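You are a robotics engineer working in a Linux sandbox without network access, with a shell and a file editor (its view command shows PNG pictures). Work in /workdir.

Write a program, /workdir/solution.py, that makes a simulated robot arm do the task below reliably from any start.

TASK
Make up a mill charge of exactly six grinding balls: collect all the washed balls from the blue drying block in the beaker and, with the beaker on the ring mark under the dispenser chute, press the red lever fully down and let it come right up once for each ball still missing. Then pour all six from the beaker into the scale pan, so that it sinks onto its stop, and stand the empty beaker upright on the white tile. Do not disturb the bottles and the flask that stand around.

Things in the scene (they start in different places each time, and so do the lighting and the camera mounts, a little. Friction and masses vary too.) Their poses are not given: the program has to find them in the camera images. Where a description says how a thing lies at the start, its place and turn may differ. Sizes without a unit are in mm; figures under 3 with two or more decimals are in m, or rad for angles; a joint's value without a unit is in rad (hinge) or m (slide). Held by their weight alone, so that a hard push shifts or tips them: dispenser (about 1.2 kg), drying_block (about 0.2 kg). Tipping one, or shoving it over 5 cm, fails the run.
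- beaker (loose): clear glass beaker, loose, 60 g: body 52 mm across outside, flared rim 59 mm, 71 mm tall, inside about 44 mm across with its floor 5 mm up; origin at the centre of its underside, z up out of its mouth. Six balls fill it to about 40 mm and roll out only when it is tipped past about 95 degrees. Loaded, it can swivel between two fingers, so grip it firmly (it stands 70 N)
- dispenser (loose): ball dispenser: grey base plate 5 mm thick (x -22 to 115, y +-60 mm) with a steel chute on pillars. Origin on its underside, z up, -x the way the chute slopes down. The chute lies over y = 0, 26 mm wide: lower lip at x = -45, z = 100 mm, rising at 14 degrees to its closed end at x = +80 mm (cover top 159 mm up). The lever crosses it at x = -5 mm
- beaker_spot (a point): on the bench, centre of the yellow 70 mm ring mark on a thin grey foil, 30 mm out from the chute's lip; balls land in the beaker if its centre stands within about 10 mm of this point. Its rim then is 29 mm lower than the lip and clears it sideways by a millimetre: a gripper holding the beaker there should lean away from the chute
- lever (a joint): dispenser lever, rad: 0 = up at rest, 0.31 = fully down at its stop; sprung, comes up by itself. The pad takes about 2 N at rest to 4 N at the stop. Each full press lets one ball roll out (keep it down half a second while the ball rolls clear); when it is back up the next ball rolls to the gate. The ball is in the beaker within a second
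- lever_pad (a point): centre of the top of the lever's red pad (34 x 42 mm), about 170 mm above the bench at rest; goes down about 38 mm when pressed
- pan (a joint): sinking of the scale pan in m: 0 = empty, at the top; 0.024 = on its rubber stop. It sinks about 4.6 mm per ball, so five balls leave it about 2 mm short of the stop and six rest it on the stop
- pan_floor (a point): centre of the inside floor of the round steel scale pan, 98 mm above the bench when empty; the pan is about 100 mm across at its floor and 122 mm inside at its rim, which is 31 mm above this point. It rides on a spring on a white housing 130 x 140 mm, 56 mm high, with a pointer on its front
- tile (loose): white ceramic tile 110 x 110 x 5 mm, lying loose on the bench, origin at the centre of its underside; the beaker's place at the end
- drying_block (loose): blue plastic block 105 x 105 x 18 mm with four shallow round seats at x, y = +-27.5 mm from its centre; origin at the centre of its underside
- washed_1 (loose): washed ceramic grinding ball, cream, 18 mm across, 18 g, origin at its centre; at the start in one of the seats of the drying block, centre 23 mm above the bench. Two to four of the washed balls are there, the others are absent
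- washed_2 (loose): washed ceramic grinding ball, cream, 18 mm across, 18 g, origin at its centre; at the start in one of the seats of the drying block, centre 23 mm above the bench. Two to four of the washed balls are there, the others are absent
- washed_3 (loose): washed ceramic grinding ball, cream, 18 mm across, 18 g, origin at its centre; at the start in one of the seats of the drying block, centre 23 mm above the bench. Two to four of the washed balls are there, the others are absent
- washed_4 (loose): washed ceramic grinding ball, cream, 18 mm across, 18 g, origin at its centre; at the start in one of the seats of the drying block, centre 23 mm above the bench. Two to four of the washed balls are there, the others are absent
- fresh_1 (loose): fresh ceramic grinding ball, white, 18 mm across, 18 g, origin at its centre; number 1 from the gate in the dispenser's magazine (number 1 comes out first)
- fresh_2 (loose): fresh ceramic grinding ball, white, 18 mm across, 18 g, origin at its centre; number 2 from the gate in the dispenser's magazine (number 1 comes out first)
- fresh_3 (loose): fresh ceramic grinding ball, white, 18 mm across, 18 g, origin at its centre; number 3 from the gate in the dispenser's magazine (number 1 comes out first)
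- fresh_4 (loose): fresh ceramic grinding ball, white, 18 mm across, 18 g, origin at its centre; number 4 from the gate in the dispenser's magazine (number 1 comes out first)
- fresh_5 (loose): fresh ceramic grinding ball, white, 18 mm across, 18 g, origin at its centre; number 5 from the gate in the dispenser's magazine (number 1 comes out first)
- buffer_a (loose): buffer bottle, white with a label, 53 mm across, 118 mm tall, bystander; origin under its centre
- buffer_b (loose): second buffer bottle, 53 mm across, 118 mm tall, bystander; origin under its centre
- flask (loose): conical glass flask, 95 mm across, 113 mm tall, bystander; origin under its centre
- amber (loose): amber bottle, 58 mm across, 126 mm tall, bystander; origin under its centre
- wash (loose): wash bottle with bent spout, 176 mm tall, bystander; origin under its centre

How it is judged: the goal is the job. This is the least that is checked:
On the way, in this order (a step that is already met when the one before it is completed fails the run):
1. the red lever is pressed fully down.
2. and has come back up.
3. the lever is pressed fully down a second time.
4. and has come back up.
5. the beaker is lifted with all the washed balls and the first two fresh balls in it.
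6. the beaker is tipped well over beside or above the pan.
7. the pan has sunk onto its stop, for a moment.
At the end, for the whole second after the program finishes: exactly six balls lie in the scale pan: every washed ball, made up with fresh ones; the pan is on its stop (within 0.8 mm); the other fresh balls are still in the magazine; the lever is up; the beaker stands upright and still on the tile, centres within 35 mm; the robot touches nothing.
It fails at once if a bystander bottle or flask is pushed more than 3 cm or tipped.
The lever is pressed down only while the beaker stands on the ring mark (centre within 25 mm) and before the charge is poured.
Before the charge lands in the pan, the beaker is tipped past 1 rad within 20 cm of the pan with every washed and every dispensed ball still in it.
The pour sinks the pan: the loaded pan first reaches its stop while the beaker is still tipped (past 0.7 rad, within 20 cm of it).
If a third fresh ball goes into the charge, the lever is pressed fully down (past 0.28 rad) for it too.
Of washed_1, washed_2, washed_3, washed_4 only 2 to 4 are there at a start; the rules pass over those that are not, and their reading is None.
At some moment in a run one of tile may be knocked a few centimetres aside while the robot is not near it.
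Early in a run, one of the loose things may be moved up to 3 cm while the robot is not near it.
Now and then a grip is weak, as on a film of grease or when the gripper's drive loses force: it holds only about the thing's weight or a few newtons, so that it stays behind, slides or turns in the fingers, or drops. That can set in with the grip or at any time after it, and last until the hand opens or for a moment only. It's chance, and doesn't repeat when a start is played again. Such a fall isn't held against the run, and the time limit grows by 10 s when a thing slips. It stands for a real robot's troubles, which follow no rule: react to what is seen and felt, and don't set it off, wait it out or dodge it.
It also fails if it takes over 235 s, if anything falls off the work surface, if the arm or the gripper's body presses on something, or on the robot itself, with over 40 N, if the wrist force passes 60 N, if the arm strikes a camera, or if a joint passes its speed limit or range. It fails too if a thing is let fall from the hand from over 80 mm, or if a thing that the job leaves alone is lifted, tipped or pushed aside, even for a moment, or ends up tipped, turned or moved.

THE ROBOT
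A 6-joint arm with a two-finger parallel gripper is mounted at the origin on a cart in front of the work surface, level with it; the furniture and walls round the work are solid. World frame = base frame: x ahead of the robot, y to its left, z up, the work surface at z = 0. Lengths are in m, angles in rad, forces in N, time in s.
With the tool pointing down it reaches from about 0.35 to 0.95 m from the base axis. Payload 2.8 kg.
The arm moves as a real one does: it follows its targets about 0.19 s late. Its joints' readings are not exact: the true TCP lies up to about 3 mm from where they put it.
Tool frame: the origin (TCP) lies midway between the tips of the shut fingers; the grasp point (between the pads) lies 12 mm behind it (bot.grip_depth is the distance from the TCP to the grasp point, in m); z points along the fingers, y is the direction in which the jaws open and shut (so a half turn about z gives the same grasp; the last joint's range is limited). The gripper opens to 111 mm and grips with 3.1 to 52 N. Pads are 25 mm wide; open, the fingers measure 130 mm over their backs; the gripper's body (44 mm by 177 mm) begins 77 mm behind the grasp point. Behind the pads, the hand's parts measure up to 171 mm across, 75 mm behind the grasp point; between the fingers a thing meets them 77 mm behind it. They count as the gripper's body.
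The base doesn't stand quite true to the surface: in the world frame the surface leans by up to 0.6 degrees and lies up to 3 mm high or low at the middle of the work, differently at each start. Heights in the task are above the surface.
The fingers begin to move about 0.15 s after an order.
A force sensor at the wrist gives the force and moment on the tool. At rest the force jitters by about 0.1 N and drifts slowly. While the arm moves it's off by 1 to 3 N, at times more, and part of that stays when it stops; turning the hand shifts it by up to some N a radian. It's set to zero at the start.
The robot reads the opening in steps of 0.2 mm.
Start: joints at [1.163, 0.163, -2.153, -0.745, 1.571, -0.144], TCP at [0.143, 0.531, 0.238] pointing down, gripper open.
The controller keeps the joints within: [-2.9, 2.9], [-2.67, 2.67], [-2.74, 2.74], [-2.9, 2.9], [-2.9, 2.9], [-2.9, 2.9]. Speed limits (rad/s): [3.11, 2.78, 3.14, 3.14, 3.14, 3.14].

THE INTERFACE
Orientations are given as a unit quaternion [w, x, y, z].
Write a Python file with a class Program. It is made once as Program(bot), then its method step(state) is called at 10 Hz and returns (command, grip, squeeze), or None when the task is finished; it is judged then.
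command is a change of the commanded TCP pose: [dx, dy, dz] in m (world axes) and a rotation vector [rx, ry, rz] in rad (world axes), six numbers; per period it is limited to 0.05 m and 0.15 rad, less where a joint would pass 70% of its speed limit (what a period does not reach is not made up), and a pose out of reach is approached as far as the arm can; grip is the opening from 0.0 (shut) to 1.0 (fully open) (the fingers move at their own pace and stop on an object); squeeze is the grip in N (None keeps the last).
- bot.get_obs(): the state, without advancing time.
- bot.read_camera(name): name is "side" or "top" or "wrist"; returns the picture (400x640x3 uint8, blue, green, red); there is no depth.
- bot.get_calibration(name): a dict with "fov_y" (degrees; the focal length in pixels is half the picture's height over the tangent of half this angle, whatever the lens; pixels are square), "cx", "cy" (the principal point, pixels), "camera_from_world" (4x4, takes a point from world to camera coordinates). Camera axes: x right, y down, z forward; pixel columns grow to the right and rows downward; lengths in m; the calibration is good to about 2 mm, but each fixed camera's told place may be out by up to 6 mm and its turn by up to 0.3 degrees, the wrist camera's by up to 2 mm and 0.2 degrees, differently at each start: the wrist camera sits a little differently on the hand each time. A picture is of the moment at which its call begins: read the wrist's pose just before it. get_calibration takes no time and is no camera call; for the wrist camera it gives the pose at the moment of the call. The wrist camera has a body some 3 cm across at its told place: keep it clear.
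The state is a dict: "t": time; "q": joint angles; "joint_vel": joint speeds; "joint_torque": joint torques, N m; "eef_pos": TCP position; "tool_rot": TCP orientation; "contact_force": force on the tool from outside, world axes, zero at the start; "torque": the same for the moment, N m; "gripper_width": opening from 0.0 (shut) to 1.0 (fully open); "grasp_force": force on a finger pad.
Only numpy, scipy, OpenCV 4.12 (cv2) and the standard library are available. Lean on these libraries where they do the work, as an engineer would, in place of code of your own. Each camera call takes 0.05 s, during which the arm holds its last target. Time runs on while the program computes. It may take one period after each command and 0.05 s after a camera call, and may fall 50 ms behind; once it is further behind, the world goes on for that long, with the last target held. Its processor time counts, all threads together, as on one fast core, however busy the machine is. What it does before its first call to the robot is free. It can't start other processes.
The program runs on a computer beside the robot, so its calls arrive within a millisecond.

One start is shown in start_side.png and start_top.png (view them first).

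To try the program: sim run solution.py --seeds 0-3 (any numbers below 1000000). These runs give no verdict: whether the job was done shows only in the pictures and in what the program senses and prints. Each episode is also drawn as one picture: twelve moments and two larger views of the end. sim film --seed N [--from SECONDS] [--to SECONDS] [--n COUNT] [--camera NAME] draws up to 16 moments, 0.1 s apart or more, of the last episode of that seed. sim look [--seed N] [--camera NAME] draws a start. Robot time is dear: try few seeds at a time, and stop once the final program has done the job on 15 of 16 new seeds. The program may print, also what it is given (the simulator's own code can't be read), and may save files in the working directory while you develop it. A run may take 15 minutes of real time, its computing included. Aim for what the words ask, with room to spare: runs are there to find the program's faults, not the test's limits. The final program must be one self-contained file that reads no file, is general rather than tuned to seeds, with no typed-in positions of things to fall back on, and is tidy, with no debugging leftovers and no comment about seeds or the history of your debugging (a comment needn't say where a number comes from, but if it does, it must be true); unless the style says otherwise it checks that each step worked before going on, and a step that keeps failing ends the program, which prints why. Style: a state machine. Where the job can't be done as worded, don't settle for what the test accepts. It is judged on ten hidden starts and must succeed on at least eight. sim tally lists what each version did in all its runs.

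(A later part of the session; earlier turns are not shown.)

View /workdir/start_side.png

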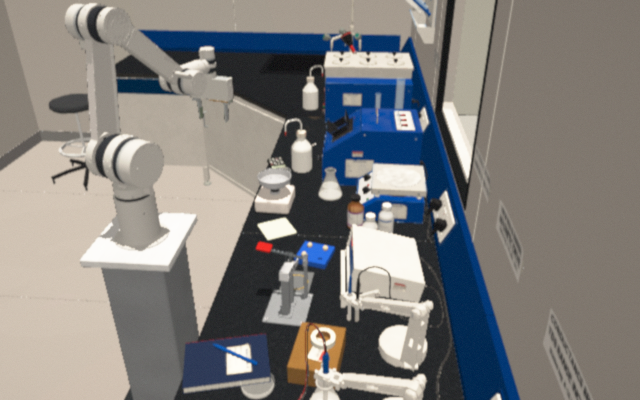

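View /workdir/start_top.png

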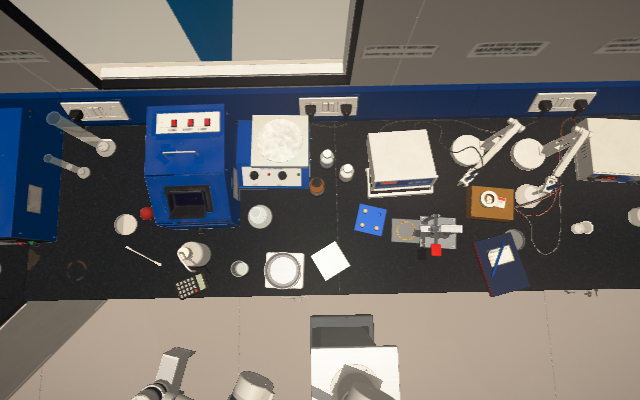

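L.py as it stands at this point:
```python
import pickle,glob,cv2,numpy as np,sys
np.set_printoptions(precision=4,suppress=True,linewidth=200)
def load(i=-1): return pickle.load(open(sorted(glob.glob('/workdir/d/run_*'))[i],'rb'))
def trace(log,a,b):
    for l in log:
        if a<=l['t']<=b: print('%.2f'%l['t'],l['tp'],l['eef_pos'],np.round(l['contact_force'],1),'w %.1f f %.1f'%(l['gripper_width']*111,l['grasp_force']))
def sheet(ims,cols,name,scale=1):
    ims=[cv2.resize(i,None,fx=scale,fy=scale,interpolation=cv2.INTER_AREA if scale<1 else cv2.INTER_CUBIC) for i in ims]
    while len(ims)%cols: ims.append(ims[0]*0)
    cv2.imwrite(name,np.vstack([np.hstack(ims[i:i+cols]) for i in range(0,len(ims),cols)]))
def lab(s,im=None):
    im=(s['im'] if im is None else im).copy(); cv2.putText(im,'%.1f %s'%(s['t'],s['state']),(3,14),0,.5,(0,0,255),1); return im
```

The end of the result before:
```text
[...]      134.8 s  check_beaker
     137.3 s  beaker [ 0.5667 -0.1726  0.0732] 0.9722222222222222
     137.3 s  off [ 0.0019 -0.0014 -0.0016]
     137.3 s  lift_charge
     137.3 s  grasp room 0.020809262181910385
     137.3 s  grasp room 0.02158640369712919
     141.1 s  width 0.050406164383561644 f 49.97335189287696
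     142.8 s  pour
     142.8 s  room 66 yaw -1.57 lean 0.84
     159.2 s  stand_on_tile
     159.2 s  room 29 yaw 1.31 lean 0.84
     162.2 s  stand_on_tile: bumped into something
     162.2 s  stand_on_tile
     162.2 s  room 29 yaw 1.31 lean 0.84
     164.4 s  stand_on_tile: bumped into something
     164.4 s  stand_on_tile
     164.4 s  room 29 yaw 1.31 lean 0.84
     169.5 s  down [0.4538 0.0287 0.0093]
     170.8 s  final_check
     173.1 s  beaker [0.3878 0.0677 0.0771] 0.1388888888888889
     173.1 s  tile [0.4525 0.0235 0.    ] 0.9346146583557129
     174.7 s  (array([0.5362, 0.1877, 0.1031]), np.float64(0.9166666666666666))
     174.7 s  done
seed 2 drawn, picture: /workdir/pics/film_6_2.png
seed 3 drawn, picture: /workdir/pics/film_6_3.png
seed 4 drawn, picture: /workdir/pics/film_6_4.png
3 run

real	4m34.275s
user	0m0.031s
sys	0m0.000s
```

```bash
cd /workdir; ls -la d; ulimit -f; sim film --seed 4 --from 158 --to 173 --n 16
```

View /workdir/pics/film_6_2.png

```text
total 233528
drwxr-xr-x 2 agent agent     4096 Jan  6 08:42 .
drwxr-xr-x 5 agent agent     4096 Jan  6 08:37 ..
-rw-r--r-- 1 agent agent 19361980 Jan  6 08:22 probe_1799223731.pkl
-rw-r--r-- 1 agent agent 29765040 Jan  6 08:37 run_1799224629812.pkl
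-rw-r--r-- 1 agent agent 60642789 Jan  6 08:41 run_1799224886273.pkl
-rw-r--r-- 1 agent agent 62237666 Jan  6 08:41 run_1799224903063.pkl
-rw-r--r-- 1 agent agent 67108864 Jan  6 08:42 run_1799224952529.pkl
unlimited
picture: /workdir/pics/part_0_4.png
```

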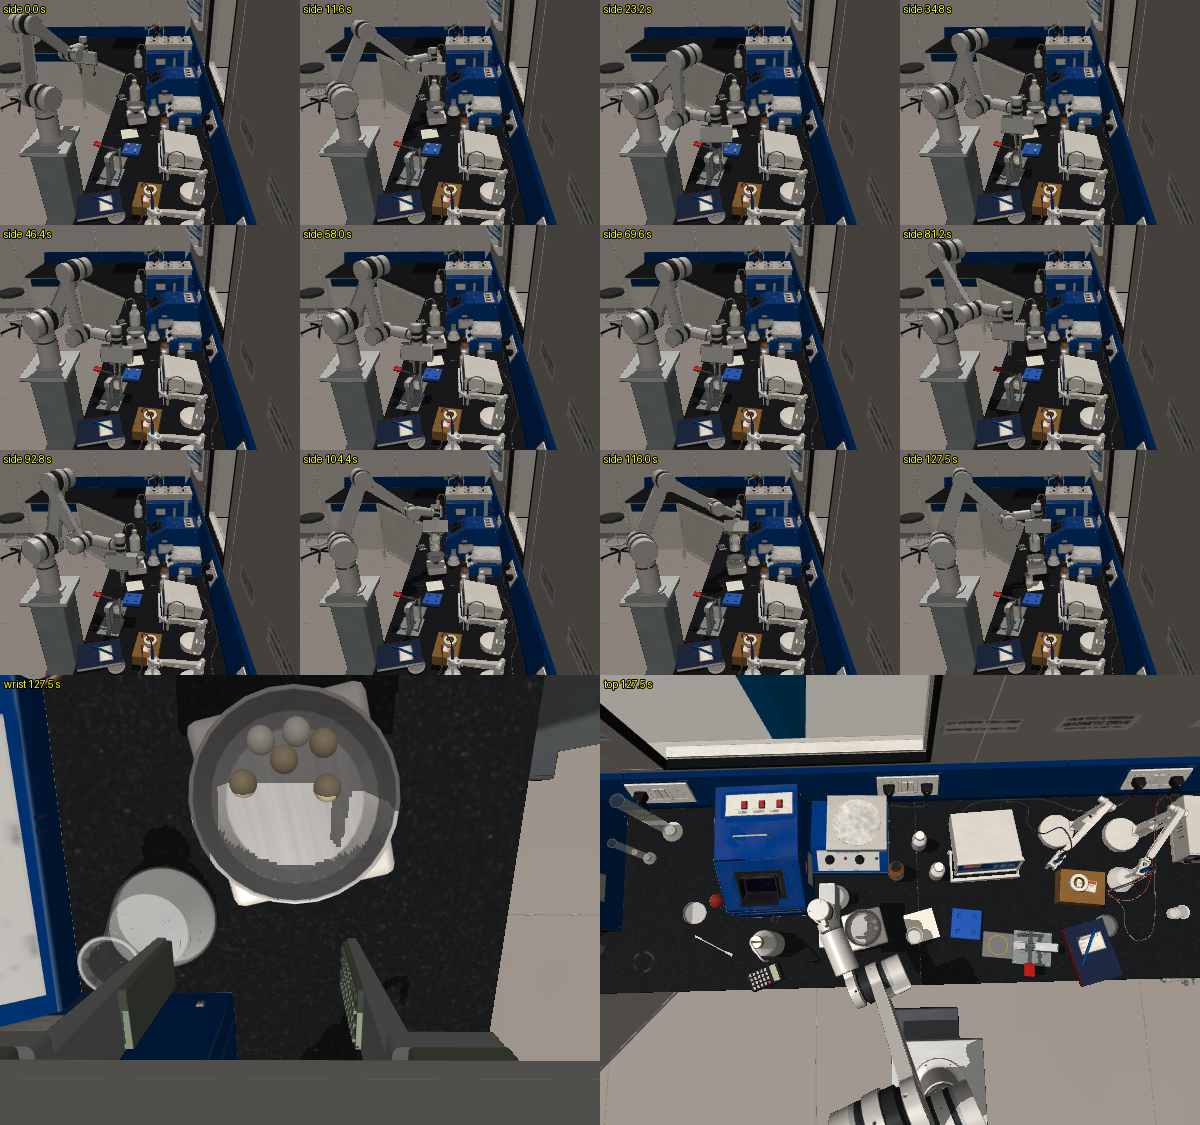

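View /workdir/pics/part_0_4.png

```bash
cd /workdir; rm d/run_1799224952529.pkl; python3 -c "
from L import *
log,sh,m=load(-1)
trace(log,54.4,56.6)
w=[s for s in sh if s['cam']=='wrist']
sheet([lab(s) for s in w if s['t']>103][::2],4,'a.png',.75)
o=[]
for i in (-2,-1):
  log,sh,m=load(i)
  w=[s for s in sh if s['cam']=='wrist']
  o+=[s['im'][20:160,246:386] for s in w if s['state']=='check_beaker']
o2=[cv2.cvtColor(np.clip((i[...,2].astype(int)-i[...,0])*6+60,0,255).astype('u1'),cv2.COLOR_GRAY2BGR) for i in o]
sheet(o+o2,7,'b.png',2)
"; sim film --seed 4 --from 160 --to 172 --n 12 --camera wrist
```

View /workdir/a.png

View /workdir/b.png

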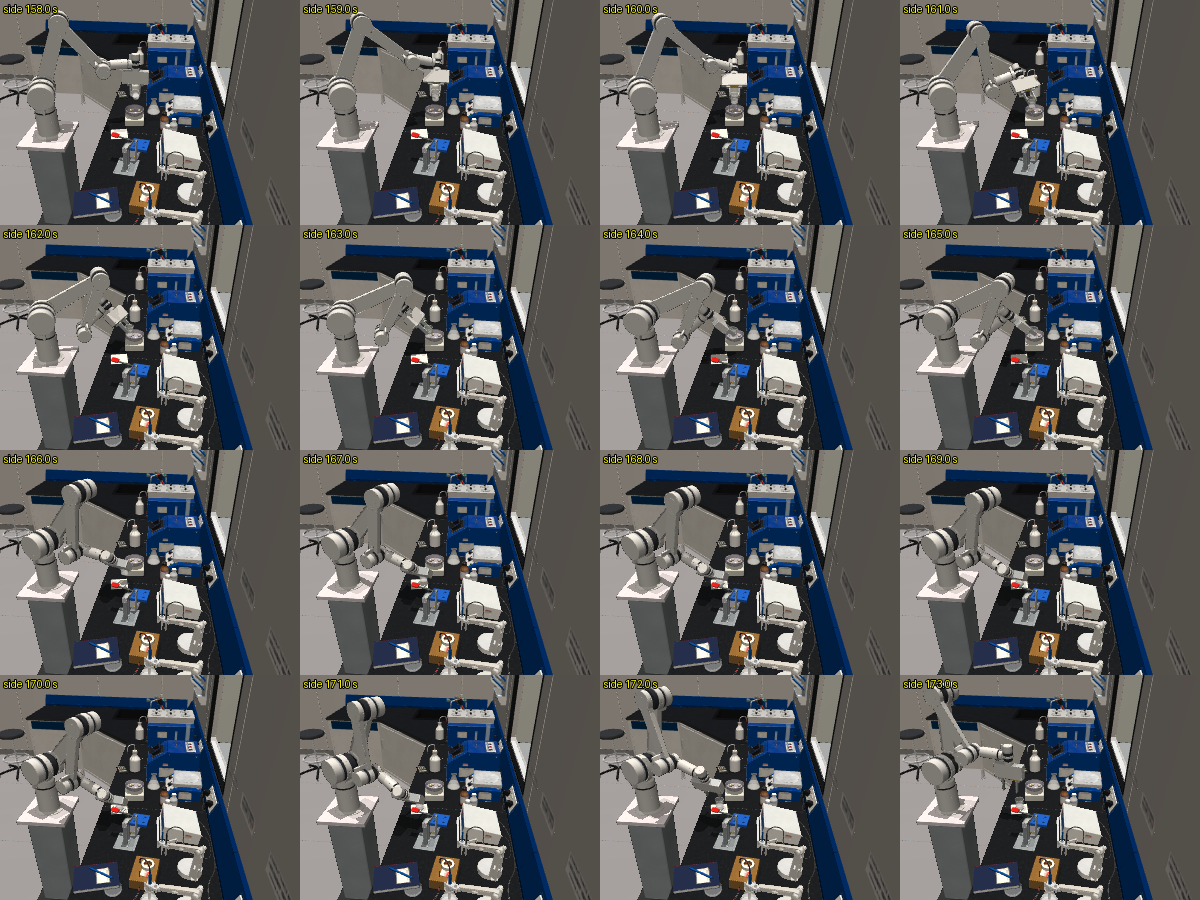

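```text
54.44 [0.5415 0.0761 0.0119] [0.5421 0.0765 0.0144] [-3.3  0.3  7.8] w 36.0 f 4.1
54.54 [0.5415 0.0761 0.0154] [0.5427 0.0765 0.0143] [-5.1  0.1 13.2] w 36.0 f 6.8
54.64 [0.5415 0.0761 0.0159] [0.5427 0.0765 0.0143] [-4.8  0.2 12.9] w 36.0 f 6.5
54.74 [0.5415 0.0761 0.0164] [0.5426 0.0765 0.0143] [-4.7 -0.1 13. ] w 36.0 f 6.5
54.84 [0.5415 0.0761 0.0169] [0.5426 0.0765 0.0144] [-0.5 -0.1  0.8] w 36.0 f 0.3
54.94 [0.5415 0.0761 0.0144] [0.5423 0.0765 0.0144] [ 0.4 -0.9  0.1] w 36.0 f 0.2
55.04 [0.5415 0.0761 0.0159] [0.5423 0.0765 0.0148] [-0.2 -0.5 -0.2] w 36.0 f 0.0
55.14 [0.5415 0.0761 0.0159] [0.5423 0.0765 0.0151] [-0.1 -0.3 -0.5] w 36.0 f 0.0
55.24 [0.5415 0.0761 0.0159] [0.5426 0.0765 0.0161] [ 0.  -0.1 -0.4] w 36.0 f 0.0
55.34 [0.5415 0.0761 0.0159] [0.5428 0.0765 0.0169] [ 0.1 -0.3  0.1] w 36.0 f 0.0
55.44 [0.5415 0.0761 0.0159] [0.5428 0.0765 0.017 ] [-0.3 -0.2 -0. ] w 33.4 f 0.0
55.54 [0.5415 0.0761 0.0159] [0.5428 0.0765 0.0169] [-0.1 -0.3 -0.2] w 22.8 f 0.0
55.64 [0.5415 0.0761 0.0159] [0.5427 0.0765 0.0169] [-0.3 -0.4 -0. ] w 16.6 f 20.0
55.74 [0.5415 0.0761 0.0159] [0.5427 0.0765 0.0169] [-0.2 -0.2 -0.1] w 16.6 f 20.0
55.84 [0.5415 0.0761 0.0185] [0.5428 0.0765 0.0169] [-0.4 -0.3 -0. ] w 17.7 f 1.2
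55.94 [0.5415 0.0761 0.0253] [0.5425 0.0764 0.0178] [ 0.7 -0.  -0.4] w 17.7 f 0.7
56.04 [0.5415 0.0761 0.034 ] [0.5418 0.0763 0.0212] [ 0.5 -1.  -0.3] w 16.8 f 0.7
56.14 [0.5415 0.0761 0.0427] [0.5418 0.0763 0.0284] [-0.5 -0.1 -1.7] w 5.3 f 0.0
56.24 [0.5415 0.0761 0.0494] [0.5422 0.0764 0.0375] [ 0.6 -0.2 -0.3] w 0.7 f 0.0
56.34 [0.5415 0.0761 0.0521] [0.5427 0.0763 0.046 ] [-1.2 -0.3  0.7] w 0.4 f 0.0
56.44 [0.5415 0.0761 0.0521] [0.543  0.0763 0.0516] [-0.2 -0.2  0.2] w 0.4 f 0.0
56.54 [0.5415 0.0761 0.0521] [0.5426 0.0763 0.0532] [-0.4  0.1 -0.1] w 0.4 f 0.0
picture: /workdir/pics/part_1_4.png
```

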